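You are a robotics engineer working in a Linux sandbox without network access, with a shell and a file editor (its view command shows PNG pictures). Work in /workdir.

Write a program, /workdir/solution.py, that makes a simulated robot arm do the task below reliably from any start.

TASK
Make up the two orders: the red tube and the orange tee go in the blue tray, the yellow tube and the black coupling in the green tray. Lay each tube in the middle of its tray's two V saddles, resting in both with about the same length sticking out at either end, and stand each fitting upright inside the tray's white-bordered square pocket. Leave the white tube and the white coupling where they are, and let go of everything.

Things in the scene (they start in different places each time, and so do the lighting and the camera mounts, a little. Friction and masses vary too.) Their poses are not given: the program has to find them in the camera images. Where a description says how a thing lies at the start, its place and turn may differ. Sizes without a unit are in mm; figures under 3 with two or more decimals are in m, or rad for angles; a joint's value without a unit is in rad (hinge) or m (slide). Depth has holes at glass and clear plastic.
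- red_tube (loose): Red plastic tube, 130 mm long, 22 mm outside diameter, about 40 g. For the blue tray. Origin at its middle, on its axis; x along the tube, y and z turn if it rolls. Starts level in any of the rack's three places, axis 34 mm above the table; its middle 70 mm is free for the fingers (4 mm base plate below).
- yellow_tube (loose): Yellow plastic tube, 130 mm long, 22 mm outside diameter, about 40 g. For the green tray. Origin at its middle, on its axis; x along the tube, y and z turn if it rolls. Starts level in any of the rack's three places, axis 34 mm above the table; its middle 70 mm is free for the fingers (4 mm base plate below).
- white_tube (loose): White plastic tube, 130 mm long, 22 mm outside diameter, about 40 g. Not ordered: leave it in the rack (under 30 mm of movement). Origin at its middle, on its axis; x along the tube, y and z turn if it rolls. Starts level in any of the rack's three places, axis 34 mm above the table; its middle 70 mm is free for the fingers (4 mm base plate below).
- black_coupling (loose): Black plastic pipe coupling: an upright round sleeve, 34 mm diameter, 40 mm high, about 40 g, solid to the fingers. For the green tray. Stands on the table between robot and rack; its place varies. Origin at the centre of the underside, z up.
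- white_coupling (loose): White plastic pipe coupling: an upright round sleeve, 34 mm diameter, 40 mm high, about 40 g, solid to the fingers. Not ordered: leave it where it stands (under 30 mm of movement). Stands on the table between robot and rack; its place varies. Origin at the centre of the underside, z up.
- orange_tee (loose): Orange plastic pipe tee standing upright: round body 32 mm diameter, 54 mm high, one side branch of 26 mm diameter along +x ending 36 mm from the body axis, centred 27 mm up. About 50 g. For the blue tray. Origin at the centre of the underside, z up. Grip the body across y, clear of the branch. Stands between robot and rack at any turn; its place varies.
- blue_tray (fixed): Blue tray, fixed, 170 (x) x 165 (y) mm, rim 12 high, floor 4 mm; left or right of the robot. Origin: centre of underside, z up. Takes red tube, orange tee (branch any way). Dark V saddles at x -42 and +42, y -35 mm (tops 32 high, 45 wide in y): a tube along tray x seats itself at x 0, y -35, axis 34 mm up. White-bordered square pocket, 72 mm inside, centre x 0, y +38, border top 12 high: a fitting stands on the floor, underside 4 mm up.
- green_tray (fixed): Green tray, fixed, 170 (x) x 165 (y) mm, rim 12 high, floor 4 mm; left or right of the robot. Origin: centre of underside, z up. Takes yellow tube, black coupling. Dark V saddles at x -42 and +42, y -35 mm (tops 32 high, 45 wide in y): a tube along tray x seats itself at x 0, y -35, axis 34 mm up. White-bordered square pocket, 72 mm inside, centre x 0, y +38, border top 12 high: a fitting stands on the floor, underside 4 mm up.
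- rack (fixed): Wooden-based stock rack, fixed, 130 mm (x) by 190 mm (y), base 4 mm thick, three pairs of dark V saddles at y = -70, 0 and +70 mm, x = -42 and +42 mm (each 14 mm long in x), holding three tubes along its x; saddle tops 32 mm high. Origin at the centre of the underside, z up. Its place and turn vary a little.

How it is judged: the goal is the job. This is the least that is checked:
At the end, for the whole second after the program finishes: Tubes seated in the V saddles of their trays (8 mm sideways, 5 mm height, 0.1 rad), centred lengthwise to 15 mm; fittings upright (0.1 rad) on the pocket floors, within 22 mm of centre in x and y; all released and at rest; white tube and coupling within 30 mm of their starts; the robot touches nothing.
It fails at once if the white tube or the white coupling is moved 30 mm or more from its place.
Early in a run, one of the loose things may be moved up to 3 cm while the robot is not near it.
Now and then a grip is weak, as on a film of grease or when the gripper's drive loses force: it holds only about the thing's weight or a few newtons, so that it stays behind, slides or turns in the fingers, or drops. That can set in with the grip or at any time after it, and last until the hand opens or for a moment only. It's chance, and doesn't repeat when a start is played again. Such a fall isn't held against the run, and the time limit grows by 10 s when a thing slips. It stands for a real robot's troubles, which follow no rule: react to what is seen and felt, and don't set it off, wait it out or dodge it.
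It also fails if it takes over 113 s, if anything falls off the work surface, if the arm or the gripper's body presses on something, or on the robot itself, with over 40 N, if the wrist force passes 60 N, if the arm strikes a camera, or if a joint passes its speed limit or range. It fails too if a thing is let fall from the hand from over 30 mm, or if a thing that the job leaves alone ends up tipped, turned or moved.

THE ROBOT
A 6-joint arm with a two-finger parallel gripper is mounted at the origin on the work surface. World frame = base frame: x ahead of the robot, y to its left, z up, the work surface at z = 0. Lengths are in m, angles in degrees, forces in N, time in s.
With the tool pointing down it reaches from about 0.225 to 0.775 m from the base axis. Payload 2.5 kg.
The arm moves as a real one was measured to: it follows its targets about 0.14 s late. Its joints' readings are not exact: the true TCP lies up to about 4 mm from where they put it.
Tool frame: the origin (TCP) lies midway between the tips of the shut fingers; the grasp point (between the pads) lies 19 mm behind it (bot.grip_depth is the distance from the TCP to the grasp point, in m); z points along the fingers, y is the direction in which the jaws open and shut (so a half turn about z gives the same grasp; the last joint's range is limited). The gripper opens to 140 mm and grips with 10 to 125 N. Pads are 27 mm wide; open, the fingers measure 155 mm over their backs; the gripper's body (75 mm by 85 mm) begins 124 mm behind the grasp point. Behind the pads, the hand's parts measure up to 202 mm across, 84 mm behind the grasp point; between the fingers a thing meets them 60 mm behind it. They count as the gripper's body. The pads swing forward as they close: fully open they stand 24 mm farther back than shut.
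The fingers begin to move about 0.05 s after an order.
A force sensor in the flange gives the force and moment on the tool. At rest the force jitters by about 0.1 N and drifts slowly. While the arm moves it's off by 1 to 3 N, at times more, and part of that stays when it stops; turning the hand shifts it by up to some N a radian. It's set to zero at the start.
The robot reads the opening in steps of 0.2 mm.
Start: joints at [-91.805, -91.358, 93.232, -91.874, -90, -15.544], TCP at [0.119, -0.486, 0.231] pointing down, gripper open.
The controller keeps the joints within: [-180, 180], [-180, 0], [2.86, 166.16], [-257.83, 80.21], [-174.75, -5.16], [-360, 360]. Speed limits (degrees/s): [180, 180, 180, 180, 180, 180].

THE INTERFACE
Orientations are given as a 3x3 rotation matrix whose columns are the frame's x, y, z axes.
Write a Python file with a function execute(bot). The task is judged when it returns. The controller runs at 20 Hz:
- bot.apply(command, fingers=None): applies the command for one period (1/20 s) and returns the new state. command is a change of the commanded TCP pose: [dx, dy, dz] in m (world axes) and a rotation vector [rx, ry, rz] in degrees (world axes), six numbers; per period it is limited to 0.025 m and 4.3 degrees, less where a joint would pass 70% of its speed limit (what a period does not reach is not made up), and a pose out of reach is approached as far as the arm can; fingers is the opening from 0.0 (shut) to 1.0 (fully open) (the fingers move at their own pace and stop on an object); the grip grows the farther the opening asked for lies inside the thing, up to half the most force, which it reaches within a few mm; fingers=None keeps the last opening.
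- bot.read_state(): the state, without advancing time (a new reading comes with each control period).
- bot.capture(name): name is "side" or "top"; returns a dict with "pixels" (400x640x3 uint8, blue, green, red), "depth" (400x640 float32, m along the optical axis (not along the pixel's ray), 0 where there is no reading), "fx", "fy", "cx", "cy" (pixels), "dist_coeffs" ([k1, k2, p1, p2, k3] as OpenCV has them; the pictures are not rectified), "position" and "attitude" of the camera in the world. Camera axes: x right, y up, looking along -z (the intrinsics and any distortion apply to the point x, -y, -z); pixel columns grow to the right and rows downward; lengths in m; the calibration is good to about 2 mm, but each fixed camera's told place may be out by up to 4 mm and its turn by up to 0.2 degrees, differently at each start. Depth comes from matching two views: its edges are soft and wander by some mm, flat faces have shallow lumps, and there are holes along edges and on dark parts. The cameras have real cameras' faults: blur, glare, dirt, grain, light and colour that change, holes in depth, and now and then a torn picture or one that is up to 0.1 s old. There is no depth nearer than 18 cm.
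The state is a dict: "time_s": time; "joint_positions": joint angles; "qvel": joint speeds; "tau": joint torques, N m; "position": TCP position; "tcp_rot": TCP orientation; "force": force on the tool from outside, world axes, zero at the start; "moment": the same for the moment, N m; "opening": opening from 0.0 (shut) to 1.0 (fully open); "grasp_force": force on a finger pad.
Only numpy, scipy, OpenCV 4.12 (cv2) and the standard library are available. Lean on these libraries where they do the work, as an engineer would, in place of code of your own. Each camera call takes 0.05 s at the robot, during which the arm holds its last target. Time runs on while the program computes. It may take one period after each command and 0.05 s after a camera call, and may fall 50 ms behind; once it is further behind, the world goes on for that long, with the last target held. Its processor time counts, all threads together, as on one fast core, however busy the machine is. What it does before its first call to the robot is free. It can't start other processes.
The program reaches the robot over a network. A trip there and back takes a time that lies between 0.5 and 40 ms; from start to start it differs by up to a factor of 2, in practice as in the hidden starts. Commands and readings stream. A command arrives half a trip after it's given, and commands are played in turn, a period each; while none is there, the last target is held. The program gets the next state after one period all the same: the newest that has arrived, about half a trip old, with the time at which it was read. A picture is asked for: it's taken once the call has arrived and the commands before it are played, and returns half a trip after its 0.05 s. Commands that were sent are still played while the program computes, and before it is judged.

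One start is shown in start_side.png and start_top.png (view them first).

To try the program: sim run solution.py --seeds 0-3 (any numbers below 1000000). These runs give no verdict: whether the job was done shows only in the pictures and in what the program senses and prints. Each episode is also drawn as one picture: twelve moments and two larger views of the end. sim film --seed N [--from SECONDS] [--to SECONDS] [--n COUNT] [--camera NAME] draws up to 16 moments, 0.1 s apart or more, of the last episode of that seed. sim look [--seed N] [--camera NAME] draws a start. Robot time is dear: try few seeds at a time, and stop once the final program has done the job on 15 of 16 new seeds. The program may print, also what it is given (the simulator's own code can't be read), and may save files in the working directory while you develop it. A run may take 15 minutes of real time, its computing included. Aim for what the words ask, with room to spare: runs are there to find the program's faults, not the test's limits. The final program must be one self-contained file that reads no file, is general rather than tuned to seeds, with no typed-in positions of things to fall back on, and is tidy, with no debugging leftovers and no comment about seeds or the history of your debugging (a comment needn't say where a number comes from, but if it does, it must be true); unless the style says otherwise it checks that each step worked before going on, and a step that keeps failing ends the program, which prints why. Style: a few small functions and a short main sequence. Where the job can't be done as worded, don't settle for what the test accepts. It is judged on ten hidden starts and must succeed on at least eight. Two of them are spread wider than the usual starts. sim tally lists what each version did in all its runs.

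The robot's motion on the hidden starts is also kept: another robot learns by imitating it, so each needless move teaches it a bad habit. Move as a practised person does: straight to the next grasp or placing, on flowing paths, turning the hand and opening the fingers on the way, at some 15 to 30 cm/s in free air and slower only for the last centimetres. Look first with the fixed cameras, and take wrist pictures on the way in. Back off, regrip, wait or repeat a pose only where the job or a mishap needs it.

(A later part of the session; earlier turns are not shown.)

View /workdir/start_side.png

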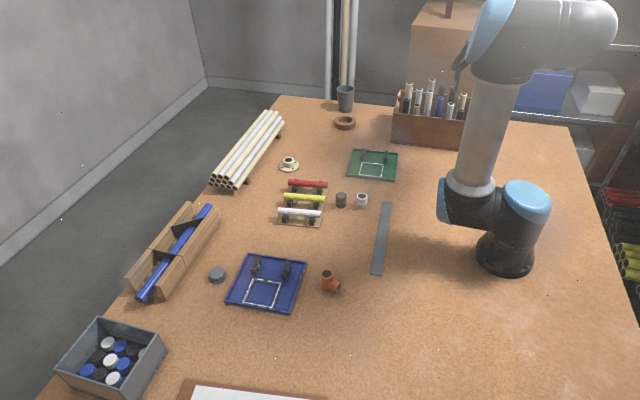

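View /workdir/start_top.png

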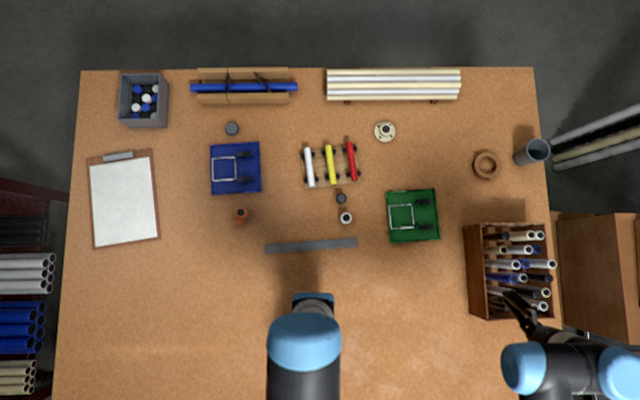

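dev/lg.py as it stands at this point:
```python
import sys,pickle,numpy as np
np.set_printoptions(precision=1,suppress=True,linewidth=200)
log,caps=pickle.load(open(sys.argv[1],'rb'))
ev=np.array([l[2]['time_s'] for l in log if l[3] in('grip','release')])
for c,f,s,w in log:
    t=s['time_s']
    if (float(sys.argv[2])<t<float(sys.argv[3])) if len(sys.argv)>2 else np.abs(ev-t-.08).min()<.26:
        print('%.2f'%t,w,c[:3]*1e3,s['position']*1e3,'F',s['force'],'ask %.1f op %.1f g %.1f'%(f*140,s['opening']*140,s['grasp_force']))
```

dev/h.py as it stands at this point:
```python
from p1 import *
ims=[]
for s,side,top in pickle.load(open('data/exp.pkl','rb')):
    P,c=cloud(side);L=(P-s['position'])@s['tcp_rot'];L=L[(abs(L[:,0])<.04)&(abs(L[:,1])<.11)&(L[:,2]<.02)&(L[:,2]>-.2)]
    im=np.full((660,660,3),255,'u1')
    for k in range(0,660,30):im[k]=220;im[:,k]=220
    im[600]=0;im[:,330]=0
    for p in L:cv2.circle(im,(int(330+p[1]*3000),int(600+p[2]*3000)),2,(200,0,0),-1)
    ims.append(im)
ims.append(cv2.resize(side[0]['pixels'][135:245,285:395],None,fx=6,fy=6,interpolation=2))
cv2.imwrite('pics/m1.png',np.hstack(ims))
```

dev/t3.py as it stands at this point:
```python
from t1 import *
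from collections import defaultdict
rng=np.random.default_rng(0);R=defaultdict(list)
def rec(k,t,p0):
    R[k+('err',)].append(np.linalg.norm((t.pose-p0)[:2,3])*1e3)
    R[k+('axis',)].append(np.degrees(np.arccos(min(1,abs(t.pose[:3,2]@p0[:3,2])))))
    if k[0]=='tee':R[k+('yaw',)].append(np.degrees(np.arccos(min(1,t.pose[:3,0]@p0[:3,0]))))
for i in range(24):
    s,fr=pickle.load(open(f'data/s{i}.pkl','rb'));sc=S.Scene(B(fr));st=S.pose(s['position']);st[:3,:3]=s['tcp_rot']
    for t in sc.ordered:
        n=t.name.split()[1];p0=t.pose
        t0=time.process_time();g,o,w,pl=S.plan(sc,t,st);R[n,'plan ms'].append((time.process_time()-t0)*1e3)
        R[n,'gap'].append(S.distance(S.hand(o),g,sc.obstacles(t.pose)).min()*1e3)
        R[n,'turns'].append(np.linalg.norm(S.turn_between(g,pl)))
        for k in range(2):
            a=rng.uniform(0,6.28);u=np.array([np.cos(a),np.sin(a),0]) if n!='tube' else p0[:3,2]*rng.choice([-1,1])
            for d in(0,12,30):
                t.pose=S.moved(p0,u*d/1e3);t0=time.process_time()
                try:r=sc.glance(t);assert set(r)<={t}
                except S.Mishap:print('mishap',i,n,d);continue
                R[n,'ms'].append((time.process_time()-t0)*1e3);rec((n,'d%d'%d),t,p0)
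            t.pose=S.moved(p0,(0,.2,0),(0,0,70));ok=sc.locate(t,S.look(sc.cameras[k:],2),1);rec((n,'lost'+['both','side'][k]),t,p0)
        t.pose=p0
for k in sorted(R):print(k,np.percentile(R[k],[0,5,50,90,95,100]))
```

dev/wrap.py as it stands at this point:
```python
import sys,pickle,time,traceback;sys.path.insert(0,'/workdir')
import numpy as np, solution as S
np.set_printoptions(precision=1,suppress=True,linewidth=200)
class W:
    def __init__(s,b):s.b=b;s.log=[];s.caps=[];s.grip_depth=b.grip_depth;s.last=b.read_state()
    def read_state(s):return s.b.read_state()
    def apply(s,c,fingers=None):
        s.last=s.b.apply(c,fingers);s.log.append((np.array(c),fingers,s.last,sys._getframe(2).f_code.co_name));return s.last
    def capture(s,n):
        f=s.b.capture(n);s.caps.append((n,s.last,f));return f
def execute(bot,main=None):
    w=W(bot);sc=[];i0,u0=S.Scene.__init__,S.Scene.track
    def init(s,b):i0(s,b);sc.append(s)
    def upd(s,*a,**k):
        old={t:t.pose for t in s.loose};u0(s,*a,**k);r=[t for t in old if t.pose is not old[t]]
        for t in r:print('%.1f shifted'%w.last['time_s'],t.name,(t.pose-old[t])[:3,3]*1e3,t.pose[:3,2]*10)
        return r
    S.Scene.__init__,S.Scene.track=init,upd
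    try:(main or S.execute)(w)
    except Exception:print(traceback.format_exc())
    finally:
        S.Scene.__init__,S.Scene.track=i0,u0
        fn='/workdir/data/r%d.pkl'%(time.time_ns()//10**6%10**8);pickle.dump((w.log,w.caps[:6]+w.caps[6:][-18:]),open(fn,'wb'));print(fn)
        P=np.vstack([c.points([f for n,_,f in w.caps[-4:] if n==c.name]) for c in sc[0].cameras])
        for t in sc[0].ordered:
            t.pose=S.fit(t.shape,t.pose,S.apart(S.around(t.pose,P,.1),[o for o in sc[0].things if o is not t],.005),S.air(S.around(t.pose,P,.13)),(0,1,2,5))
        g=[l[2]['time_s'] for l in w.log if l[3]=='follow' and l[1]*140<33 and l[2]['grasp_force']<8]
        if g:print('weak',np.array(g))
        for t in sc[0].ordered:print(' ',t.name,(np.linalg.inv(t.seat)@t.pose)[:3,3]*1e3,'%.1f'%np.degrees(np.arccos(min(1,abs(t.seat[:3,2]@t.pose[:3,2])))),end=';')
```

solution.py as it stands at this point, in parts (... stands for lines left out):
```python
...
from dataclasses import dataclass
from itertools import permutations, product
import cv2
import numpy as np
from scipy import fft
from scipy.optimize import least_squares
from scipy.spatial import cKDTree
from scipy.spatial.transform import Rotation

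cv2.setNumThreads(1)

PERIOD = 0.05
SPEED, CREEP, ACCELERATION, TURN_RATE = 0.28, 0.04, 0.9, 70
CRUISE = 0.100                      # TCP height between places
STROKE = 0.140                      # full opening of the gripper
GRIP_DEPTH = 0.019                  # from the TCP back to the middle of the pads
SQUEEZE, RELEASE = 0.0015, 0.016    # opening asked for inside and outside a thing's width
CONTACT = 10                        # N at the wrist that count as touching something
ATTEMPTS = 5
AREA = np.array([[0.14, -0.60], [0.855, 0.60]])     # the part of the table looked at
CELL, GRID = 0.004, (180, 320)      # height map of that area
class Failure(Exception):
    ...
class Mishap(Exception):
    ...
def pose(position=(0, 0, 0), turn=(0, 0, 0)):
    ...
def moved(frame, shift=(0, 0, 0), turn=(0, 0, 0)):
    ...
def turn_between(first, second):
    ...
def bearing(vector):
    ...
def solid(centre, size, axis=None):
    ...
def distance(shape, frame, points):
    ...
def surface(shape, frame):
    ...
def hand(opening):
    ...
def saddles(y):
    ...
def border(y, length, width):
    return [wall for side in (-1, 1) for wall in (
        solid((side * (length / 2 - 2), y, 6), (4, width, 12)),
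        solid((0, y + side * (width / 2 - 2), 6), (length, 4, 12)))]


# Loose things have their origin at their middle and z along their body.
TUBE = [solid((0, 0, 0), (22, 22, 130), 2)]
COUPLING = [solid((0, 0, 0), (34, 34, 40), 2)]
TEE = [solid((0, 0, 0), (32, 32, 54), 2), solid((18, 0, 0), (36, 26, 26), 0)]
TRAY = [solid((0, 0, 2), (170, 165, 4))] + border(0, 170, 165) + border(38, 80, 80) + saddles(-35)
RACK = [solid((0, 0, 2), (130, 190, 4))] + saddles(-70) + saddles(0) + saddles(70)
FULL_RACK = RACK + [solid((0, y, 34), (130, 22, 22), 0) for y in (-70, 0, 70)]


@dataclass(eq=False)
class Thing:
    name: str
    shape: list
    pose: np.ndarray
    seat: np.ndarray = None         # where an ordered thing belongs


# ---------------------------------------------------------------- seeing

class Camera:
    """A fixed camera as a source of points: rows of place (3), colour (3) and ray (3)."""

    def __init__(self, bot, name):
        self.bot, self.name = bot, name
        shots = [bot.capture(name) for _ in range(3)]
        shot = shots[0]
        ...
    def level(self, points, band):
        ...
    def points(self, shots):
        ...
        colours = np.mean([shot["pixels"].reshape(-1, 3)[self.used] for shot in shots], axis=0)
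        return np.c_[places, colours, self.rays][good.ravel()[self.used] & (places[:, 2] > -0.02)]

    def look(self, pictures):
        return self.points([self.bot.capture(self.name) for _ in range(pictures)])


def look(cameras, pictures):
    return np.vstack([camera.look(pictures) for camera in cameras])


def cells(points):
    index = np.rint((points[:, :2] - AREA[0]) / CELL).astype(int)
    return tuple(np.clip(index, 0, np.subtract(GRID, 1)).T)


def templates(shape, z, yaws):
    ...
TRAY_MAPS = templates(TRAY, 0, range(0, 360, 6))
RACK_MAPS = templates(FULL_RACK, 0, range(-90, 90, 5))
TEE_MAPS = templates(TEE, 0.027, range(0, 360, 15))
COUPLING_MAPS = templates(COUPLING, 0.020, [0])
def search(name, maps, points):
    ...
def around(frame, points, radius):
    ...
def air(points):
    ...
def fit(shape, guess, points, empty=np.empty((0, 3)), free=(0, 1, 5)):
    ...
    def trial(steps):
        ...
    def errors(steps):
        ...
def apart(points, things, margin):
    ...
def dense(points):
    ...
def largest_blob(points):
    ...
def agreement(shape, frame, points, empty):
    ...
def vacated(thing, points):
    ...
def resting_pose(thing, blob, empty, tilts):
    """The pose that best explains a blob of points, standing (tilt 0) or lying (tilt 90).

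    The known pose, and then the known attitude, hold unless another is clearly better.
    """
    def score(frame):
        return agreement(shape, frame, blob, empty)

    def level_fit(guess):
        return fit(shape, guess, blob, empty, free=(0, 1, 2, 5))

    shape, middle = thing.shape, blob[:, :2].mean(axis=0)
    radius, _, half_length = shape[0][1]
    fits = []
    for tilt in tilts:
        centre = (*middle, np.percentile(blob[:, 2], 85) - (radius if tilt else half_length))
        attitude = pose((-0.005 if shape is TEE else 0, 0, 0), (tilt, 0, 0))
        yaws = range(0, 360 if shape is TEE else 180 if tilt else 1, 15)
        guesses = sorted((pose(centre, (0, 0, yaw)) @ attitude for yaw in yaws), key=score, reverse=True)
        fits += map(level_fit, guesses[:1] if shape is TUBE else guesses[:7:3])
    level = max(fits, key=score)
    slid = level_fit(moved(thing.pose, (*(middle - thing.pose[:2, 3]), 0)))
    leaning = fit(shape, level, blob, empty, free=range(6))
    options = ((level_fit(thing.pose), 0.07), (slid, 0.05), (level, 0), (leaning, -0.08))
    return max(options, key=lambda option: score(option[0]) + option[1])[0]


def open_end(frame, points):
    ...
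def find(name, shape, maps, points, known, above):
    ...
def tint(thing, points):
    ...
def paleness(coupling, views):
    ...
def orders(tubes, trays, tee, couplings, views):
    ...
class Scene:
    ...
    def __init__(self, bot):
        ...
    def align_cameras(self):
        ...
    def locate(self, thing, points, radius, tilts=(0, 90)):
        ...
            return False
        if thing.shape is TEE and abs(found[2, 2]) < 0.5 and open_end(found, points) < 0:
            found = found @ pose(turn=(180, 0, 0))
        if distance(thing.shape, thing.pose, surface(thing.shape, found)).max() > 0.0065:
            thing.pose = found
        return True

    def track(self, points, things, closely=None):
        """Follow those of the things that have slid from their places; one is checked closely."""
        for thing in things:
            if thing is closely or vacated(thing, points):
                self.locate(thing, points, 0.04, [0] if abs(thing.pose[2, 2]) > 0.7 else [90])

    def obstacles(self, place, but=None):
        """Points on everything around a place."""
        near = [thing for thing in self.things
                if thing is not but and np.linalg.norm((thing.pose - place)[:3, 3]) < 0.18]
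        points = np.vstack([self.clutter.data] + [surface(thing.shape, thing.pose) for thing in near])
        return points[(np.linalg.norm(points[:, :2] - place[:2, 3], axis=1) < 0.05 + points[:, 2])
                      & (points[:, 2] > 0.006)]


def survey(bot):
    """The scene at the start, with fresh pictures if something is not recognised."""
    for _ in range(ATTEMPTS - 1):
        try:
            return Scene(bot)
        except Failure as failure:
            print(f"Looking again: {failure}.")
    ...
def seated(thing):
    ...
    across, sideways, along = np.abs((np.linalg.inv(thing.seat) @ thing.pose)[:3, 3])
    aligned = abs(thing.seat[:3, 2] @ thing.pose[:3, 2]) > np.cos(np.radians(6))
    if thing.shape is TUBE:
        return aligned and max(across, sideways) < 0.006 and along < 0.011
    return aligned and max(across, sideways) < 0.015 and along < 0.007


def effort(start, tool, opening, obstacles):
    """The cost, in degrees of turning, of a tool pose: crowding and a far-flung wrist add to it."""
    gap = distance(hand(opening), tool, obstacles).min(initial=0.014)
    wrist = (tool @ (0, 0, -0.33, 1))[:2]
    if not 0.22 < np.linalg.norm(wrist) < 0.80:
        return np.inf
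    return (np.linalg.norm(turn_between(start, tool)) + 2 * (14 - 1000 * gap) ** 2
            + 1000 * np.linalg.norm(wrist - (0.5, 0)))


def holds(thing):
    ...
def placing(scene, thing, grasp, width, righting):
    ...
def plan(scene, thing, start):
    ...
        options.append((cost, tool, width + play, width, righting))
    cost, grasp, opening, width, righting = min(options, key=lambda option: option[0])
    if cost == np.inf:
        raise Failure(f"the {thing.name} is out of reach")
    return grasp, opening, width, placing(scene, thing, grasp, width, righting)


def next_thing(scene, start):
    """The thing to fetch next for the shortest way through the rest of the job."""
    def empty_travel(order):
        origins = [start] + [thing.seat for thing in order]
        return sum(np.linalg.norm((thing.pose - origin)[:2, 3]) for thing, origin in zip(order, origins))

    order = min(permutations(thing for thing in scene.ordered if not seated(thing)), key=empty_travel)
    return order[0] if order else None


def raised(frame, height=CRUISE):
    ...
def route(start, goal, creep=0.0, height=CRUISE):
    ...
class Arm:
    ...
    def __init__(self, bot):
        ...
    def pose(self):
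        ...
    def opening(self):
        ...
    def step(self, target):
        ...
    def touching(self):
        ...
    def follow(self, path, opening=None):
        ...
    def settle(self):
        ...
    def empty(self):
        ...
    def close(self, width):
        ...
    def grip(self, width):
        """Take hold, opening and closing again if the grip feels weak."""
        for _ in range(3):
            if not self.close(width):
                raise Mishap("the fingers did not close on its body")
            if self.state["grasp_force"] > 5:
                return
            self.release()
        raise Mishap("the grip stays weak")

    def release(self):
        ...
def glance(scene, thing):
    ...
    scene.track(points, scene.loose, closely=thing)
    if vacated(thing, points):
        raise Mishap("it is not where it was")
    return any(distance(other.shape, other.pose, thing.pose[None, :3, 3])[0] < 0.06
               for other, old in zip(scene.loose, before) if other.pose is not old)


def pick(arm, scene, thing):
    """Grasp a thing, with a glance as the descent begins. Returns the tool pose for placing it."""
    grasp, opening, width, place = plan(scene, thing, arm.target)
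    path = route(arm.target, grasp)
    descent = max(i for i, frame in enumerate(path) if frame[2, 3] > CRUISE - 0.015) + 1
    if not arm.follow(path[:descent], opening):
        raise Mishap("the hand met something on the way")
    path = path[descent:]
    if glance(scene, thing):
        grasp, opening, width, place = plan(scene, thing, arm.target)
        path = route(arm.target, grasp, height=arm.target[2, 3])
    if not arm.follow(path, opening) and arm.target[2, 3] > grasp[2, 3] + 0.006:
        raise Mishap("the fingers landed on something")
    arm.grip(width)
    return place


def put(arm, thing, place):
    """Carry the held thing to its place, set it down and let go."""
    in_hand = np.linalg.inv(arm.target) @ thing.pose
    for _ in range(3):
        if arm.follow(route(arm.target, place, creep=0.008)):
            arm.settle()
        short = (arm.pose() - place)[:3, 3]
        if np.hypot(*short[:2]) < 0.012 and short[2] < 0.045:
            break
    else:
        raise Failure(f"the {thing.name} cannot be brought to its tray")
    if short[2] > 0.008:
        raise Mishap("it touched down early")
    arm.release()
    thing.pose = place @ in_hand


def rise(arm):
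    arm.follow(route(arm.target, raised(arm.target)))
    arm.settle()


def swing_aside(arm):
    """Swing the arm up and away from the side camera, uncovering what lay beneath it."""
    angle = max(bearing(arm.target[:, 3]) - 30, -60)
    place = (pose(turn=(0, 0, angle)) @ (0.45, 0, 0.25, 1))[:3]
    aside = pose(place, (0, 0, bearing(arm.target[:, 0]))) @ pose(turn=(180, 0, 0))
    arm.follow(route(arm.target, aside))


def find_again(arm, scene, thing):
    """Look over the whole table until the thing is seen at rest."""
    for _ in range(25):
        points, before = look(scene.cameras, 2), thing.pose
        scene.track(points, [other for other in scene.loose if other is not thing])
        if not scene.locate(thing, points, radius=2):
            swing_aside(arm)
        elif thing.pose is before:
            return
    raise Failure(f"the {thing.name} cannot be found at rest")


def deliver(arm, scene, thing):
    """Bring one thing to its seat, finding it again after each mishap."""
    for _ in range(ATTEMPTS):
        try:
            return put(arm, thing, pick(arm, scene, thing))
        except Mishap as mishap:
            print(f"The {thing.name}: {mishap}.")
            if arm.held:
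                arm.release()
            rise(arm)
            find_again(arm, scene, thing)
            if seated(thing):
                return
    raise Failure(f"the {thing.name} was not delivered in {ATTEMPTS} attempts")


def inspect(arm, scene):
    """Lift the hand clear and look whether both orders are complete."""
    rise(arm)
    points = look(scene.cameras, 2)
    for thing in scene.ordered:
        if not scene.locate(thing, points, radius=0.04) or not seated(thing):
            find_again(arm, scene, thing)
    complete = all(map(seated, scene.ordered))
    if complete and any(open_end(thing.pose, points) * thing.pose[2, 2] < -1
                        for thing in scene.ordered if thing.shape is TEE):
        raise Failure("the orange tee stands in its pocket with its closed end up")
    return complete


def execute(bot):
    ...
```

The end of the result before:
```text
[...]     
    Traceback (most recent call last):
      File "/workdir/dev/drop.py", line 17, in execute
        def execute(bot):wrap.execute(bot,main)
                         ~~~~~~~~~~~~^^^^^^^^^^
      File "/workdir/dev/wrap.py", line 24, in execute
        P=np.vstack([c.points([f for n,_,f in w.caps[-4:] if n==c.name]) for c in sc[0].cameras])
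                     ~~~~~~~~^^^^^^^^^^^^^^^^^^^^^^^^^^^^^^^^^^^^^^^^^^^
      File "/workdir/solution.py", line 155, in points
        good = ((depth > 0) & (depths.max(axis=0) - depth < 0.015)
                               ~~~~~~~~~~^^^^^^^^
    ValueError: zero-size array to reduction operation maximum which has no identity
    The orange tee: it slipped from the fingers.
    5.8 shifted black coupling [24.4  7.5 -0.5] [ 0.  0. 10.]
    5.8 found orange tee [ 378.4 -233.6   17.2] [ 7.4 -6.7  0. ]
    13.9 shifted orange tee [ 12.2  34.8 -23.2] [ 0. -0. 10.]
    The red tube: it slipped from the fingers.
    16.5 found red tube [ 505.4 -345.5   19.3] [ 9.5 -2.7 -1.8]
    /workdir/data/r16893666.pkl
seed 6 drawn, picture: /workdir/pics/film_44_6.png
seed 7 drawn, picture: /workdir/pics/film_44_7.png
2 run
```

```bash
cd /workdir; python3 dev/lg.py data/r16895855.pkl 21.8 23; echo; python3 dev/lg.py data/r16893666.pkl 20.5 22; echo;  python3 dev/lg.py data/r16893666.pkl | awk '$1>7 && $1<14'; sim film --seed 7 --from 5.5 --to 21.2 --n 16 --camera side; python3 - <<'E'
import pickle,cv2,numpy as np
rows=[]
for f in('r16895855','r16893666'):
    log,caps=pickle.load(open(f'data/{f}.pkl','rb'));print([(n[0],round(s['time_s'],1)) for n,s,_ in caps])
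    side=[c for c in caps[6:] if c[0]=='side'];u={round(c[1]['time_s'],1):c[2] for c in side}
    r=[]
    for t,c in list(u.items())[-4:]:
        im=cv2.resize(c['pixels'][115:215,295:415],None,fx=4,fy=4,interpolation=2);cv2.putText(im,str(t),(4,20),0,.7,(255,255,255),2);r.append(im)
    rows.append(np.hstack(r+[r[0]*0]*(4-len(r))))
cv2.imwrite('pics/m1.png',np.vstack(rows))
E
```

View /workdir/pics/m1.png

View /workdir/pics/film_44_7.png

```text
21.82 step [ 2.6 10.3 -3. ] [ 563.7 -387.5   99.9] F [ 1.5 -5.7  0.1] ask 38.0 op 38.0 g 0.0
21.88 step [  2.    7.7 -10.7] [ 565.4 -381.2   99.7] F [ 0.7 -6.3  1.8] ask 38.0 op 38.0 g 0.0
22.01 step [-0.1  0.1  0. ] [ 570.4 -362.    91.1] F [ 1.5 -3.3 -0.6] ask 44.0 op 38.0 g 0.0
22.06 step [-0.1  0.1  0. ] [ 571.1 -358.7   88.6] F [ 0.7 -4.3 -0.6] ask 44.0 op 41.9 g 0.0
22.11 step [-0.2  0.2  0. ] [ 571.5 -357.1   87.4] F [ 0.4 -4.5 -0.3] ask 44.0 op 43.9 g 0.0
22.16 step [-0.2  0.3 -2.4] [ 571.6 -356.3   86.9] F [ 0.3 -5.4  0.3] ask 44.0 op 43.9 g 0.0
22.21 step [ -0.1   0.2 -11.1] [ 571.6 -355.9   86.4] F [ 0.8 -4.9  1.1] ask 44.0 op 43.9 g 0.0
22.26 step [ -0.1   0.1 -12. ] [ 571.7 -355.7   84.7] F [ 1.1 -5.4  2.2] ask 44.0 op 43.9 g 0.0
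22.31 step [ -0.    0.  -10.8] [ 571.8 -355.7   79.5] F [-0.6 -4.8  2.3] ask 44.0 op 43.9 g 0.0
22.36 step [-0.   0.  -9.6] [ 571.7 -355.5   71.1] F [-0.2 -6.   1.3] ask 44.0 op 43.9 g 0.0
22.41 step [ 0.   0.  -8.4] [ 571.5 -355.2   61.3] F [ 0.5 -5.3 -0.3] ask 44.0 op 43.9 g 0.0
22.46 step [ 0.   0.  -7.2] [ 571.3 -355.1   51.4] F [ 0.2 -4.  -0.5] ask 44.0 op 43.9 g 0.0
22.51 step [ 0.   0.  -5.9] [ 571.8 -355.1   42.8] F [-12.2  -3.6 100.2] ask 44.0 op 44.1 g 49.3

20.52 step [ 2.5 13.8 -0.2] [ 418.  -342.7   89.4] F [-3.2 -0.5  1. ] ask 64.0 op 51.1 g 0.0
20.57 step [ 2.5 13.6 -2.3] [ 420.2 -331.1   94.4] F [-2.4 -1.3  1.4] ask 64.0 op 62.5 g 0.0
20.62 step [ 2.3 12.6 -5.5] [ 422.6 -318.4   97.1] F [-2.3 -0.8  0.4] ask 64.0 op 64.0 g 0.0
20.76 step [ 1.8 10.2 -9.3] [ 428.3 -286.5   94.5] F [-0.8  2.7 -0.5] ask 64.0 op 64.0 g 0.0
20.81 step [  1.1   6.2 -11.9] [ 429.3 -280.4   92.8] F [-1.6  0.6  1.8] ask 64.0 op 64.0 g 0.0
20.86 step [  0.5   2.8 -12. ] [ 430.5 -274.4   88.8] F [-1.4  1.   2.9] ask 64.0 op 64.0 g 0.0
20.91 step [  0.1   0.7 -11.1] [ 431.8 -268.1   81.5] F [-1.8  2.4  1.7] ask 64.0 op 64.0 g 0.0
20.96 step [  0.   0. -10.] [ 432.6 -262.9   71.9] F [-1.2  1.9  1.2] ask 64.0 op 64.0 g 0.0
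21.01 step [ 0.   0.  -8.8] [ 433.1 -259.5   61.3] F [-1.2  2.3  0.5] ask 64.0 op 64.0 g 0.0
21.06 step [ 0.   0.  -7.6] [ 433.4 -257.6   50.8] F [-0.8  0.9  0. ] ask 64.0 op 64.0 g 0.0
21.11 step [ 0.   0.  -6.4] [ 433.4 -256.6   41. ] F [-0.9  1.7  0.2] ask 64.0 op 64.0 g 0.0
21.16 step [ 0.   0.  -5.1] [ 433.4 -256.3   32.2] F [-8.1 -2.5 44.5] ask 64.0 op 64.1 g 27.3

picture: /workdir/pics/part_1_7.png
[('t', 0.0), ('t', 0.0), ('t', 0.0), ('s', 0.0), ('s', 0.0), ('s', 0.0), ('t', 12.2), ('s', 12.2), ('s', 12.2), ('t', 12.2), ('t', 12.2), ('s', 12.2), ('s', 12.2), ('s', 13.9), ('s', 17.9), ('t', 20.9), ('t', 20.9), ('s', 20.9), ('s', 20.9), ('t', 20.9), ('t', 20.9), ('s', 20.9), ('s', 20.9), ('s', 21.9)]
[('t', 0.0), ('t', 0.0), ('t', 0.0), ('s', 0.0), ('s', 0.0), ('s', 0.0), ('s', 5.8), ('s', 5.8), ('t', 5.8), ('t', 5.8), ('s', 5.8), ('s', 5.8), ('s', 8.1), ('s', 13.9), ('t', 16.5), ('t', 16.5), ('s', 16.5), ('s', 16.5), ('t', 16.5), ('t', 16.5), ('s', 16.5), ('s', 16.5), ('s', 17.5), ('s', 20.6)]
Traceback (most recent call last):
  File "/workdir/dev/lg.py", line 7, in <module>
    if (float(sys.argv[2])<t<float(sys.argv[3])) if len(sys.argv)>2 else np.abs(ev-t-.08).min()<.26:
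                                                                         ~~~~~~~~~~~~~~~~~~~~^^
ValueError: zero-size array to reduction operation minimum which has no identity
```

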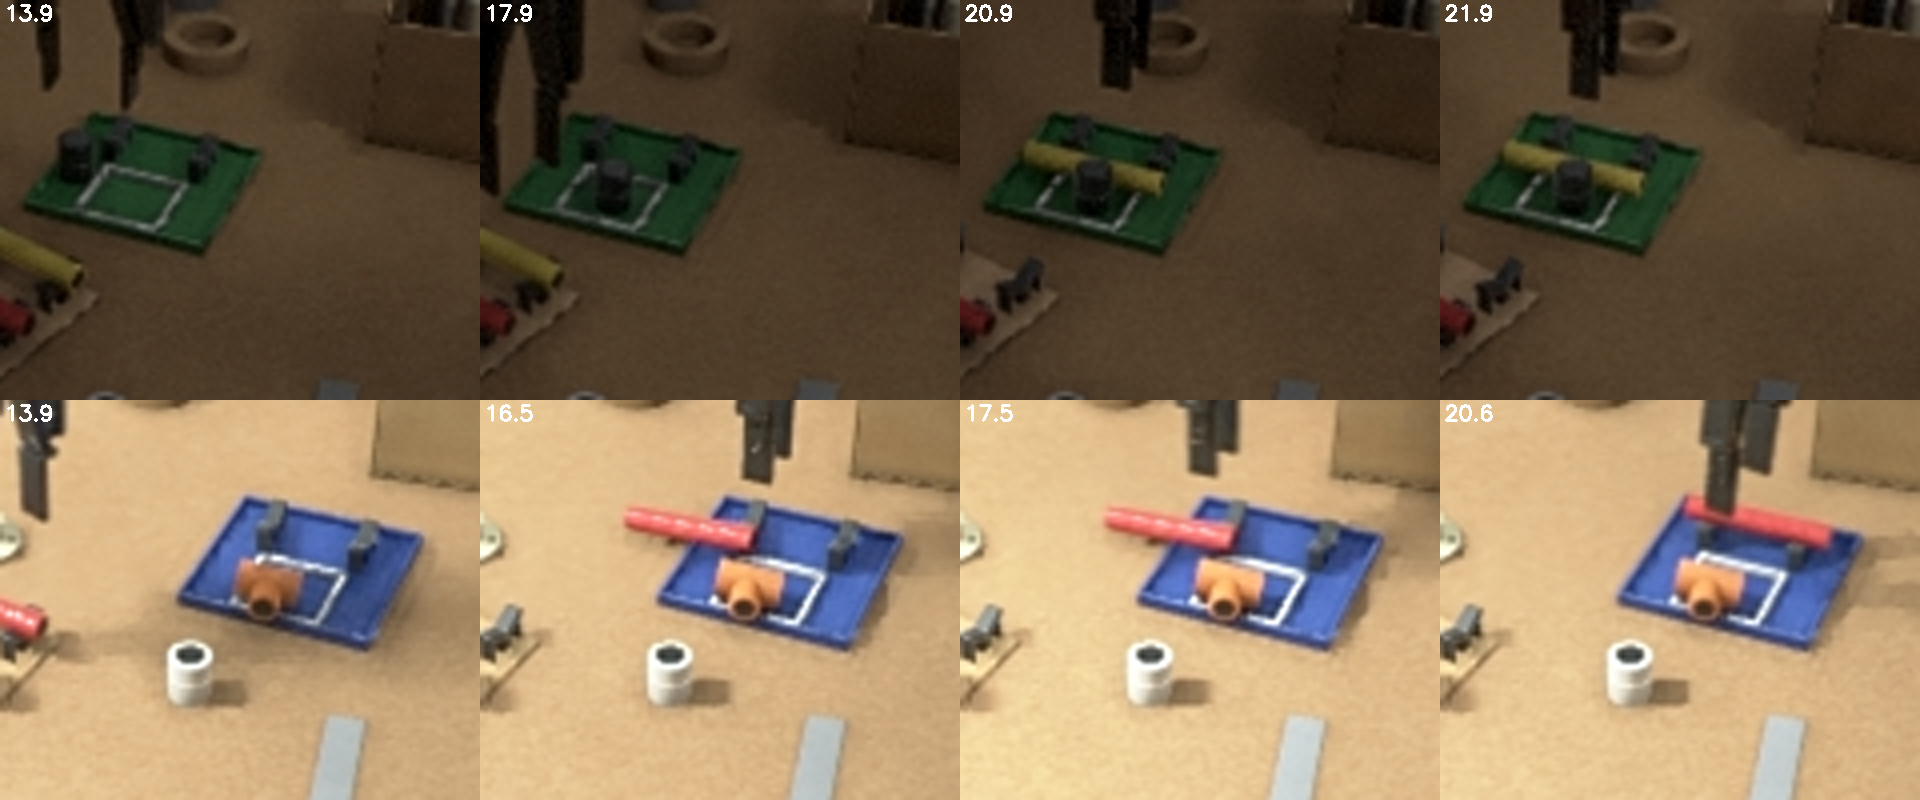

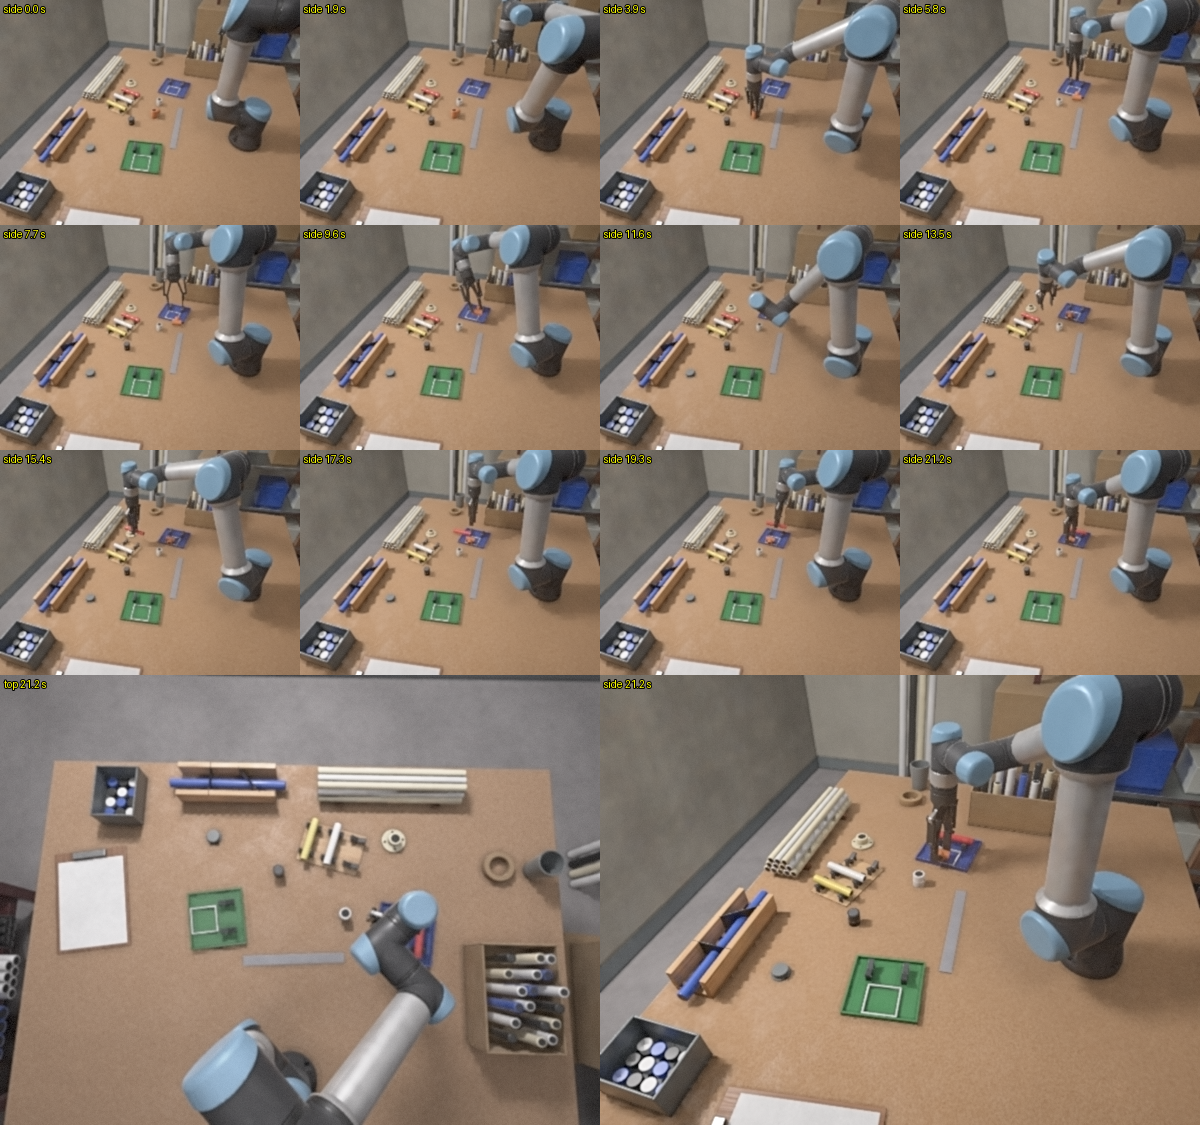

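```bash
cd /workdir; python3 dev/lg.py data/r16893666.pkl 8.6 9.5; echo; python3 dev/lg.py data/r16893666.pkl 11.6 13.2; sim film --seed 7 --from 11.9 --to 13.4 --n 6 --camera top
```

View /workdir/pics/part_2_7.png

```text
8.65 step [ 0.   0.  -1.4] [ 385.3 -226.4   31.1] F [ 0.2  0.5 -0.3] ask 74.0 op 74.1 g 0.0
8.70 step [0. 0. 0.] [ 385.3 -226.3   25.7] F [ 0.3 -0.1 -0.9] ask 50.5 op 74.1 g 0.0
8.75 step [0. 0. 0.] [ 385.2 -226.2   21.8] F [-0.2 -0.  -0.7] ask 50.5 op 71.6 g 0.0
8.80 step [0. 0. 0.] [ 385.2 -226.2   19.6] F [ 0.5 -0.1  1.6] ask 50.5 op 60.0 g 3.2
8.85 step [0. 0. 0.] [ 385.4 -226.8   19.4] F [ 3.4 -5.  32.9] ask 50.5 op 54.0 g 59.3
8.90 step [0. 0. 0.] [ 385.4 -226.9   19.4] F [ 2.7 -5.  34.3] ask 50.5 op 53.9 g 59.3
8.95 step [0.  0.  2.3] [ 385.4 -226.9   19.4] F [ 2.7 -5.  35.6] ask 50.5 op 53.9 g 59.2
9.00 step [ 0.2 -0.6 -0.3] [ 385.4 -226.9   19.5] F [ 2.2 -4.2 31.2] ask 50.5 op 53.7 g 59.4
9.05 step [0.  0.  2.3] [ 385.4 -226.9   19.8] F [ 1.  -2.3 19.5] ask 50.5 op 53.5 g 59.6
9.10 step [0.  0.  4.5] [ 385.4 -227.    20. ] F [ 0. -1. 10.] ask 50.5 op 53.5 g 59.7
9.15 step [0.  0.  6.7] [ 385.4 -226.9   20.7] F [ 0.2  0.3 -1.9] ask 50.5 op 53.3 g 59.5
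9.20 step [0. 0. 9.] [ 385.3 -226.8   22.8] F [ 0.1  0.4 -2.1] ask 50.5 op 53.3 g 59.4
9.25 step [ 0.   0.  11.2] [ 385.3 -226.7   27. ] F [-0.4  0.4 -2.8] ask 50.5 op 53.3 g 59.4
9.30 step [ 0.1 -0.1 13.5] [ 385.3 -226.8   33.3] F [-0.3  0.1 -2.1] ask 50.5 op 53.3 g 59.4
9.35 step [ 0.5 -0.7 14. ] [ 385.3 -226.8   41.8] F [-0.   0.1 -2.4] ask 50.5 op 53.3 g 59.4
9.40 step [ 1.1 -1.5 10.7] [ 385.5 -227.    52.3] F [-0.1  0.1 -2.1] ask 50.5 op 53.3 g 59.4
9.45 step [ 1.1 -1.5  5.1] [ 385.9 -227.6   64.1] F [-0.9 -0.5 -1.5] ask 50.5 op 53.3 g 59.4

11.65 step [ 0.   0.  -4.3] [ 431.2 -290.2   61.4] F [ 0.4  1.3 -2. ] ask 50.5 op 53.3 g 59.5
11.70 step [ 0.  0. -3.] [ 431.2 -290.3   54.7] F [ 0.1  0.7 -1.3] ask 50.5 op 53.3 g 59.5
11.75 step [ 0.  0. -2.] [ 431.1 -290.4   49. ] F [-0.1  0.1 -1.4] ask 50.5 op 53.3 g 59.5
11.80 step [ 0.  0. -2.] [ 431.  -290.4   44.5] F [-0.2 -0.1 -1.9] ask 50.5 op 53.3 g 59.5
11.85 step [ 0.  0. -2.] [ 431.1 -290.4   41.1] F [ 0.3  0.7 -1.8] ask 50.5 op 53.3 g 59.6
11.90 step [ 0.   0.  -1.2] [ 431.1 -291.    39.6] F [-3.1  7.2 20.1] ask 50.5 op 53.3 g 61.2
11.95 step [ 0.  -0.5  7.3] [ 431.2 -291.7   38.9] F [-5.7  9.8 33.6] ask 50.5 op 53.3 g 62.0
12.00 step [0. 0. 0.] [ 431.3 -292.1   38.7] F [-5.9 10.1 35.2] ask 69.3 op 53.3 g 61.9
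12.05 step [0. 0. 0.] [ 431.3 -291.9   38.9] F [-0.3  3.1  9.4] ask 69.3 op 55.7 g 24.3
12.10 step [0. 0. 0.] [ 431.3 -291.    38.3] F [ 0.3  0.5 -1.1] ask 69.3 op 66.9 g 0.0
12.15 step [0.  0.  2.3] [ 431.2 -290.9   38.8] F [ 0.4  0.1 -1. ] ask 69.3 op 69.2 g 0.0
12.20 step [0.  0.  4.5] [ 431.2 -290.9   39.3] F [ 0.6  0.2 -1.4] ask 69.3 op 69.4 g 0.0
12.25 step [0.  0.  6.7] [ 431.1 -290.9   40.3] F [ 0.7  0.3 -1.4] ask 69.3 op 69.4 g 0.0
12.30 step [0. 0. 9.] [ 431.  -290.9   42.7] F [ 0.2  0.4 -2.1] ask 69.3 op 69.4 g 0.0
12.35 step [ 0.3  0.2 11.2] [ 431.  -290.9   47. ] F [-0.   0.2 -2.5] ask 69.3 op 69.4 g 0.0
12.40 step [ 3.6  1.8 12.8] [ 431.  -290.9   53.2] F [-0.3  0.6 -2.7] ask 69.3 op 69.4 g 0.0
12.45 step [7.2 3.6 8.4] [ 431.4 -290.8   61.6] F [-0.7 -0.2 -2. ] ask 69.3 op 69.4 g 0.0
12.50 step [7.3 3.7 3.6] [ 433.2 -290.    71.5] F [-1.8  0.5 -1.6] ask 54.0 op 69.4 g 0.0
12.55 step [7.3 3.7 1.5] [ 437.3 -288.2   81.1] F [-0.8  0.3 -1.2] ask 54.0 op 66.9 g 0.0
12.60 step [7.3 3.7 0.3] [ 442.8 -285.6   88.8] F [ 0.4 -0.1 -1.3] ask 54.0 op 55.9 g 0.0
12.65 step [7.3 3.7 0. ] [ 449.  -282.4   93.9] F [-0.6  1.7 -0.1] ask 54.0 op 54.0 g 0.0
12.70 step [7.3 3.7 0. ] [ 455.7 -279.    96.8] F [-1.3  0.2  0. ] ask 54.0 op 54.0 g 0.0
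12.75 step [7.3 3.7 0. ] [ 462.6 -275.5   98.3] F [-0.2  0.5 -0.5] ask 54.0 op 54.0 g 0.0
12.80 step [7.3 3.7 0. ] [ 469.7 -271.9   99. ] F [-0.5  0.1 -0.8] ask 54.0 op 54.0 g 0.0
12.85 step [7.3 3.7 0. ] [ 476.8 -268.2   99.3] F [-0.9  1.4 -1.6] ask 54.0 op 54.0 g 0.0
12.90 step [7.3 3.7 0. ] [ 484.  -264.6   99.4] F [-1.4  1.4 -0.2] ask 54.0 op 54.0 g 0.0
12.95 step [7.3 3.7 0. ] [ 491.2 -260.9   99.5] F [-1.3  1.3 -0.6] ask 54.0 op 54.0 g 0.0
13.00 step [7.3 3.7 0. ] [ 498.5 -257.2   99.5] F [-0.3  1.  -0.9] ask 54.0 op 54.0 g 0.0
13.05 step [7.3 3.7 0. ] [ 505.7 -253.6   99.5] F [-1.1  1.  -1.1] ask 54.0 op 54.0 g 0.0
13.10 step [7.3 3.7 0. ] [ 513.  -249.9   99.6] F [-0.9  0.6 -0.5] ask 54.0 op 54.0 g 0.0
13.15 step [7.3 3.7 0. ] [ 520.3 -246.2   99.6] F [-1.6  1.6 -0.8] ask 54.0 op 54.0 g 0.0
picture: /workdir/pics/part_2_7.png
```

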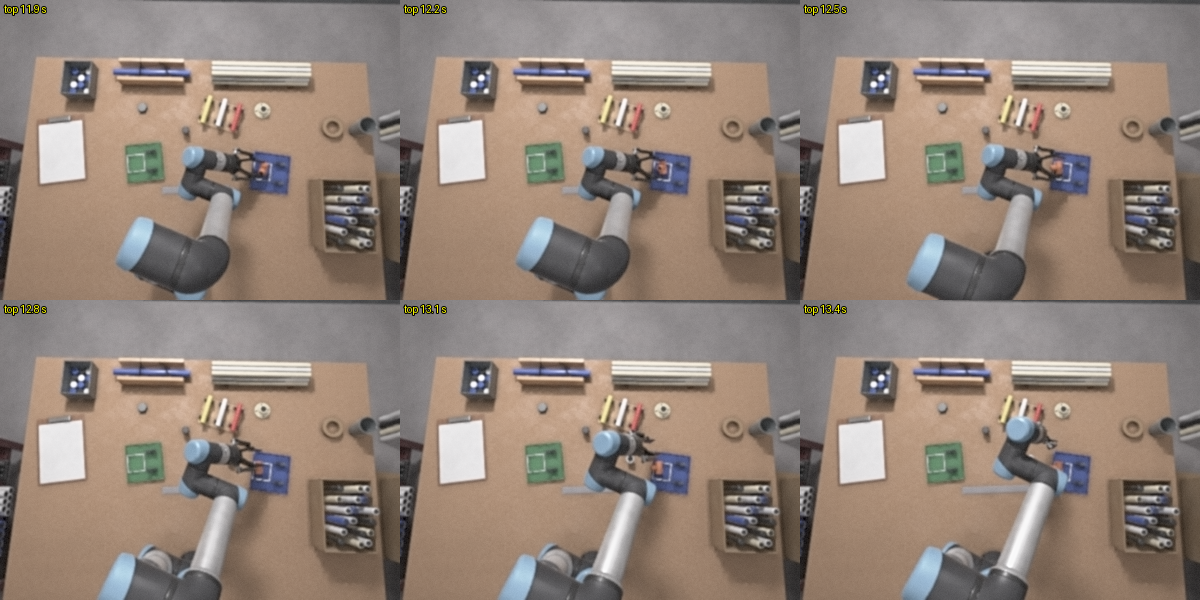

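```bash
cd /workdir; cp solution.py dev/v1.py; python3 - <<'E'
s=open('solution.py').read()
def sub(start,end,new):
    global s
    i=s.index(start);j=s.index(end,i) if end else len(s);s=s[:i]+new+s[j:]
def rep(a,b):
    global s
    assert a in s,a
    s=s.replace(a,b)
rep("0.28, 0.04, 0.9, 70","0.28, 0.025, 0.9, 70")
rep("creep=0.008))","creep=0.004))")
sub("        yaws = range(0, 360 if shape is TEE","    level = max(fits",'''        sectors = np.arange(0, 360, 15).reshape(4 if shape is TEE else 1, -1)
        fits += [level_fit(max((pose(centre, (0, 0, yaw)) @ attitude for yaw in yaws), key=score))
                 for yaws in sectors]
''')
sub("    def track(","    def obstacles(",'''    def track(self, points, things, closely=None):
        """Follow those of the things that have left their places; one is checked closely."""
        for thing in things:
            if vacated(thing, points):
                self.locate(thing, points, 0.04)
            elif thing is closely:
                self.locate(thing, points, 0.04, [0] if abs(thing.pose[2, 2]) > 0.7 else [90])

    def free_spot(self, tube):
        """A pose for the tube on a clear part of the table, not far away."""
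        spots = np.mgrid[0.36:0.7:0.02, -0.3:0.31:0.02, 0.012:0.013].reshape(3, -1).T
        room = [distance(other.shape, other.pose, spots) for other in self.things if other is not tube]
        room = np.min(room + [self.clutter.query(spots)[0]], axis=0).clip(max=0.09)
        shifts = spots - tube.pose[:3, 3]
        return moved(tube.pose, shifts[np.argmax(room - 0.05 * np.linalg.norm(shifts, axis=1))])

''')
sub("def effort(","def next_thing(",'''def fallen(thing):
    """Whether the thing rests at another slope or height than it does at the start and the end."""
    slopes = np.degrees(np.arcsin(np.abs([thing.pose[2, 2], thing.seat[2, 2]]).clip(max=1)))
    return np.ptp(slopes) > 8 or abs(thing.pose[2, 3] - thing.seat[2, 3]) > 0.009


def clearance(tool, opening, obstacles):
    return distance(hand(opening), tool, obstacles).min(initial=0.014)


def effort(start, tool, gap):
    """The cost, in degrees of turning, of a tool pose: crowding and a far-flung wrist add to it."""
    wrist = (tool @ (0, 0, -0.33, 1))[:2]
    if not 0.22 < np.linalg.norm(wrist) < 0.80:
        return np.inf
    flung = np.linalg.norm(wrist - (0.5, 0)) - np.linalg.norm(tool[:2, 3] - (0.5, 0))
    return np.linalg.norm(turn_between(start, tool)) + 2 * (14 - 1000 * gap) ** 2 + 1000 * flung


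def holds(thing):
    """Ways to hold a thing, as (tool pose, width, turn that rights it, distance from its middle).

    The jaws close level and across the body. For a thing that has toppled, the hand
    leans one way by part of the turn at the grasp, and the other way at the placing.
    """
    branch, _, axis, middle = thing.pose[:3].T
    radius, _, half_length = thing.shape[0][1]
    standing = abs(axis[2]) > 0.5
    tops = [axis * np.sign(axis[2])] if standing else [axis, -axis] if thing.shape is COUPLING else [axis]
    yaws = bearing(axis) + np.array([0, 180])
    if abs(axis[2]) > 0.99:
        yaws = bearing(branch) + np.arange(0, 360, 90 if thing.shape is TEE else 10)
    offsets = np.linspace(-0.064, 0.064, 9) if thing.shape is TUBE and fallen(thing) else [0]
    reach = half_length - 0.011 if standing else 0.007 if fallen(thing) else GRIP_DEPTH
    for yaw, top, offset in product(yaws, tops, offsets):
        down = pose(middle + offset * axis, (0, 0, yaw)) @ pose(turn=(180, 0, 0))
        ahead, jaws, width = down[:3, 0], down[:3, 1], 2 * radius
        if thing.shape is TEE and abs(jaws @ branch) > 0.7:
            down, width = moved(down, 0.010 * branch), 0.052
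        lean = bearing((top[2], top @ ahead))
        if thing.shape is TUBE:
            lean = lean % 180 - 90
        tool = moved(down, turn=-0.42 * lean * jaws) @ pose((0, 0, GRIP_DEPTH))
        tip = tool[2, 3] - 0.0135 * abs(tool[2, 0])
        too_low = max(0, 0.005 - tip, down[2, 3] - reach - tip)
        yield tool @ pose((0, 0, too_low / tool[2, 2])), width, lean * jaws, abs(offset)


def placing(scene, thing, seat, grasp, width, righting):
    """The easiest tool pose that puts the thing, so held, just above a seat."""
    righted = moved(thing.pose, (seat - thing.pose)[:3, 3] + (0, 0, 0.001), righting)
    yaws = range(-180, 180, 10)
    if thing.shape is TUBE:
        yaws = bearing(seat[:, 2]) - bearing(righted[:, 2]) + np.array([0, 180])
    obstacles = scene.obstacles(seat, but=thing)
    places = [moved(righted, turn=(0, 0, yaw)) @ np.linalg.inv(thing.pose) @ grasp for yaw in yaws]
    return min(places, key=lambda tool: effort(grasp, tool, clearance(tool, width + RELEASE, obstacles)))


def plan(scene, thing, start):
    """The easiest grasp, and the placing that goes with it."""
    options, obstacles = [], scene.obstacles(thing.pose)
    for hold, play in product(holds(thing), (0.032, 0.022, 0.016, 0.012)):
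        tool, width, _, offset = hold
        gap = clearance(tool, width + play, obstacles)
        over_branch = width > 0.04
        snagged = any(np.allclose(tool[:3, 3], snag[:3, 3], atol=0.01) and abs(tool[:, 1] @ snag[:, 1]) > 0.9
                      for snag in thing.snags)
        cost = effort(start, tool, gap) + 1000 * offset + 160 * over_branch + 200 * snagged
        options.append((cost, hold, width + play, gap))
    cost, (grasp, width, righting, offset), opening, gap = min(options, key=lambda option: option[0])
    if cost == np.inf:
        raise Failure(f"the {thing.name} is out of reach")
    # Fingers far from a tube's middle would meet the saddles, so it is laid down for a new grip.
    seat = scene.free_spot(thing) if offset > 0.01 else thing.seat
    creep = 0.045 if gap < 0.007 or fallen(thing) else 0
    return Plan(grasp, opening, width, creep, placing(scene, thing, seat, grasp, width, righting))


''')
rep('''    seat: np.ndarray = None         # where an ordered thing belongs
''','''    seat: np.ndarray = None         # where an ordered thing belongs
    snags: tuple = ()               # grasps at which the fingers landed on something


@dataclass
class Plan:
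    grasp: np.ndarray
    opening: float                  # of the fingers on the way in
    width: float                    # of the thing between them
    creep: float                    # length of the slow end of the approach
    place: np.ndarray
''')
rep("axis=1) < 0.05 + points[:, 2])","axis=1) < 0.08 + points[:, 2])")
rep('''            if self.state["grasp_force"] > 5:
''','''            if self.state["grasp_force"] > 35:
                self.fingers = self.opening()
            if self.state["grasp_force"] > 5:
''')
rep("self.fingers = self.opening()\n            if","self.fingers = self.opening() - 0.0003\n            if")
sub("def pick(","def put(",'''def pick(arm, scene, thing):
    """Grasp a thing, with a glance as the descent begins. Returns the tool pose for placing it."""
    way = plan(scene, thing, arm.target)
    path = route(arm.target, way.grasp, way.creep)
    descent = max(i for i, frame in enumerate(path) if frame[2, 3] > CRUISE - 0.015) + 1
    if not arm.follow(path[:descent], way.opening):
        raise Mishap("the hand met something on the way")
    path = path[descent:]
    if glance(scene, thing):
        way = plan(scene, thing, arm.target)
        path = route(arm.target, way.grasp, way.creep, height=arm.target[2, 3])
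    if not arm.follow(path, way.opening) and arm.target[2, 3] > way.grasp[2, 3] + 0.005:
        thing.snags += (way.grasp,)
        raise Mishap("the fingers landed on something")
    arm.grip(way.width)
    return way.place


''')
sub("def find_again(","def deliver(",'''def find_again(arm, scene, thing):
    """Look over the whole table until the thing is seen at rest.

    A toppled fitting is easily misread from the side, so the top camera must see it too.
    """
    swings = 0
    for _ in range(25):
        above, before = scene.top.look(2), thing.pose
        points = np.vstack([above, scene.side.look(2)])
        scene.track(points, [other for other in scene.loose if other is not thing])
        seen = scene.locate(thing, points, radius=2)
        if seen and thing.pose is not before:
            continue
        doubtful = (thing.shape is not TUBE and fallen(thing)
                    and np.sum(distance(thing.shape, thing.pose, above) < 0.004) < 80)
        if seen and (swings or not doubtful):
            return
        if swings < 3:
            swing_aside(arm)
            swings += 1
    raise Failure(f"the {thing.name} cannot be found at rest")


''')
sub("def swing_aside(","def find_again(",'''def swing_aside(arm):
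    """Swing the arm up and towards the other side of the table, uncovering what lay beneath it."""
    angle = bearing(arm.target[:, 3])
    angle += 40 if angle < -15 else -35
    place = (pose(turn=(0, 0, angle)) @ (0.42, 0, 0.20, 1))[:3]
    aside = pose(place, (0, 0, bearing(arm.target[:, 0]))) @ pose(turn=(180, 0, 0))
    arm.follow(route(arm.target, aside))


''')
rep('''def look(cameras, pictures):
    return np.vstack([camera.look(pictures) for camera in cameras])


''','')
rep("    points = look(scene.cameras, 2)\n","    points = np.vstack([camera.look(2) for camera in scene.cameras])\n")
open('solution.py','w').write(s)
E
sed -i 's/S.look(sc.cameras\[k:\],2)/np.vstack([c.look(2) for c in sc.cameras[k:]])/; s/g,o,w,pl=S.plan(sc,t,st)/y=S.plan(sc,t,st);g,o,pl=y.grasp,y.opening,y.place;R[n,"creep"].append(y.creep*1e3);R[n,"z"].append(g[2,3]*1e3)/; s/r=sc.glance(t);assert set(r)<={t}/S.glance(sc,t)/' dev/t3.py
sed -i 's/for c in sc\[0\].cameras\])/for c in sc[0].cameras if any(n==c.name for n,_,f in w.caps[-4:])])/' dev/wrap.py
OMP_NUM_THREADS=1 python3 dev/t3.py
```

```text
('coupling', 'creep') [0. 0. 0. 0. 0. 0.]
('coupling', 'd0', 'axis') [0. 0. 0. 0. 0. 0.]
('coupling', 'd0', 'err') [0. 0. 0. 0. 0. 0.]
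('coupling', 'd12', 'axis') [0. 0. 0. 0. 0. 0.]
('coupling', 'd12', 'err') [0.3 0.5 1.5 3.6 3.9 4.4]
('coupling', 'd30', 'axis') [0. 0. 0. 0. 0. 0.]
('coupling', 'd30', 'err') [0.5 0.5 1.4 2.7 3.3 3.7]
('coupling', 'gap') [11.2 11.2 15.8 15.8 15.9 16.2]
('coupling', 'lostboth', 'axis') [0. 0. 0. 0. 0. 0.]
('coupling', 'lostboth', 'err') [0.2 0.2 0.4 0.9 1.1 1.2]
('coupling', 'lostside', 'axis') [0. 0. 0. 0. 0. 0.]
('coupling', 'lostside', 'err') [0.4 0.6 1.  1.9 2.  2.5]
('coupling', 'ms') [18.4 35.2 44.  50.5 51.5 54.5]
('coupling', 'plan ms') [22.4 22.9 25.4 28.1 28.1 29.5]
('coupling', 'turns') [0. 0. 0. 0. 0. 0.]
('coupling', 'z') [11. 11. 11. 11. 11. 11.]
('tee', 'creep') [0. 0. 0. 0. 0. 0.]
('tee', 'd0', 'axis') [0. 0. 0. 0. 0. 0.]
('tee', 'd0', 'err') [0. 0. 0. 0. 0. 0.]
('tee', 'd0', 'yaw') [0. 0. 0. 0. 0. 0.]
('tee', 'd12', 'axis') [0. 0. 0. 0. 0. 0.]
('tee', 'd12', 'err') [0.2 0.4 1.4 2.5 2.9 3.3]
('tee', 'd12', 'yaw') [ 0.   0.1  2.4  8.4  9.4 11.9]
('tee', 'd30', 'axis') [0. 0. 0. 0. 0. 0.]
('tee', 'd30', 'err') [0.3 0.4 1.4 2.9 3.1 3.4]
('tee', 'd30', 'yaw') [0.  0.2 2.9 7.7 9.3 9.7]
('tee', 'gap') [11.  11.5 16.  16.  16.  16. ]
('tee', 'lostboth', 'axis') [0. 0. 0. 0. 0. 0.]
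('tee', 'lostboth', 'err') [0.1 0.2 0.5 1.1 1.2 1.4]
('tee', 'lostboth', 'yaw') [0.1 0.2 1.7 3.4 4.  6.1]
('tee', 'lostside', 'axis') [0. 0. 0. 0. 0. 0.]
('tee', 'lostside', 'err') [0.4 0.4 0.7 1.4 2.2 2.4]
('tee', 'lostside', 'yaw') [ 0.2  0.3  1.5  5.4  6.2 20.9]
('tee', 'ms') [ 53.   57.5  92.  122.1 125.  143.5]
('tee', 'plan ms') [ 9.2  9.3 10.4 10.8 11.8 12.3]
('tee', 'turns') [0. 0. 0. 0. 0. 0.]
('tee', 'z') [11. 11. 11. 11. 11. 11.]
('tube', 'creep') [0. 0. 0. 0. 0. 0.]
('tube', 'd0', 'axis') [0. 0. 0. 0. 0. 0.]
('tube', 'd0', 'err') [0. 0. 0. 0. 0. 0.]
('tube', 'd12', 'axis') [0.  0.1 1.  2.9 3.3 4.5]
('tube', 'd12', 'err') [ 0.2  0.5  1.9  3.6  4.4 12. ]
('tube', 'd30', 'axis') [0.  0.1 0.9 2.1 2.3 4.3]
('tube', 'd30', 'err') [0.3 0.6 2.1 3.8 4.4 6.3]
('tube', 'gap') [14.3 16.  16.  16.  16.  16. ]
('tube', 'lostboth', 'axis') [0.  0.1 0.4 0.7 0.8 1.1]
('tube', 'lostboth', 'err') [0.1 0.2 0.7 1.3 1.7 3.3]
('tube', 'lostside', 'axis') [0.  0.  0.5 1.3 1.5 3. ]
('tube', 'lostside', 'err') [0.  0.2 1.2 2.6 3.  5.1]
('tube', 'ms') [36.  37.8 45.8 53.5 55.9 62.1]
('tube', 'plan ms') [5.2 5.2 5.6 6.  6.2 7. ]
('tube', 'turns') [ 0.2  1.3 11.2 24.9 27.5 32.9]
('tube', 'z') [15. 15. 15. 15. 15. 15.]
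```

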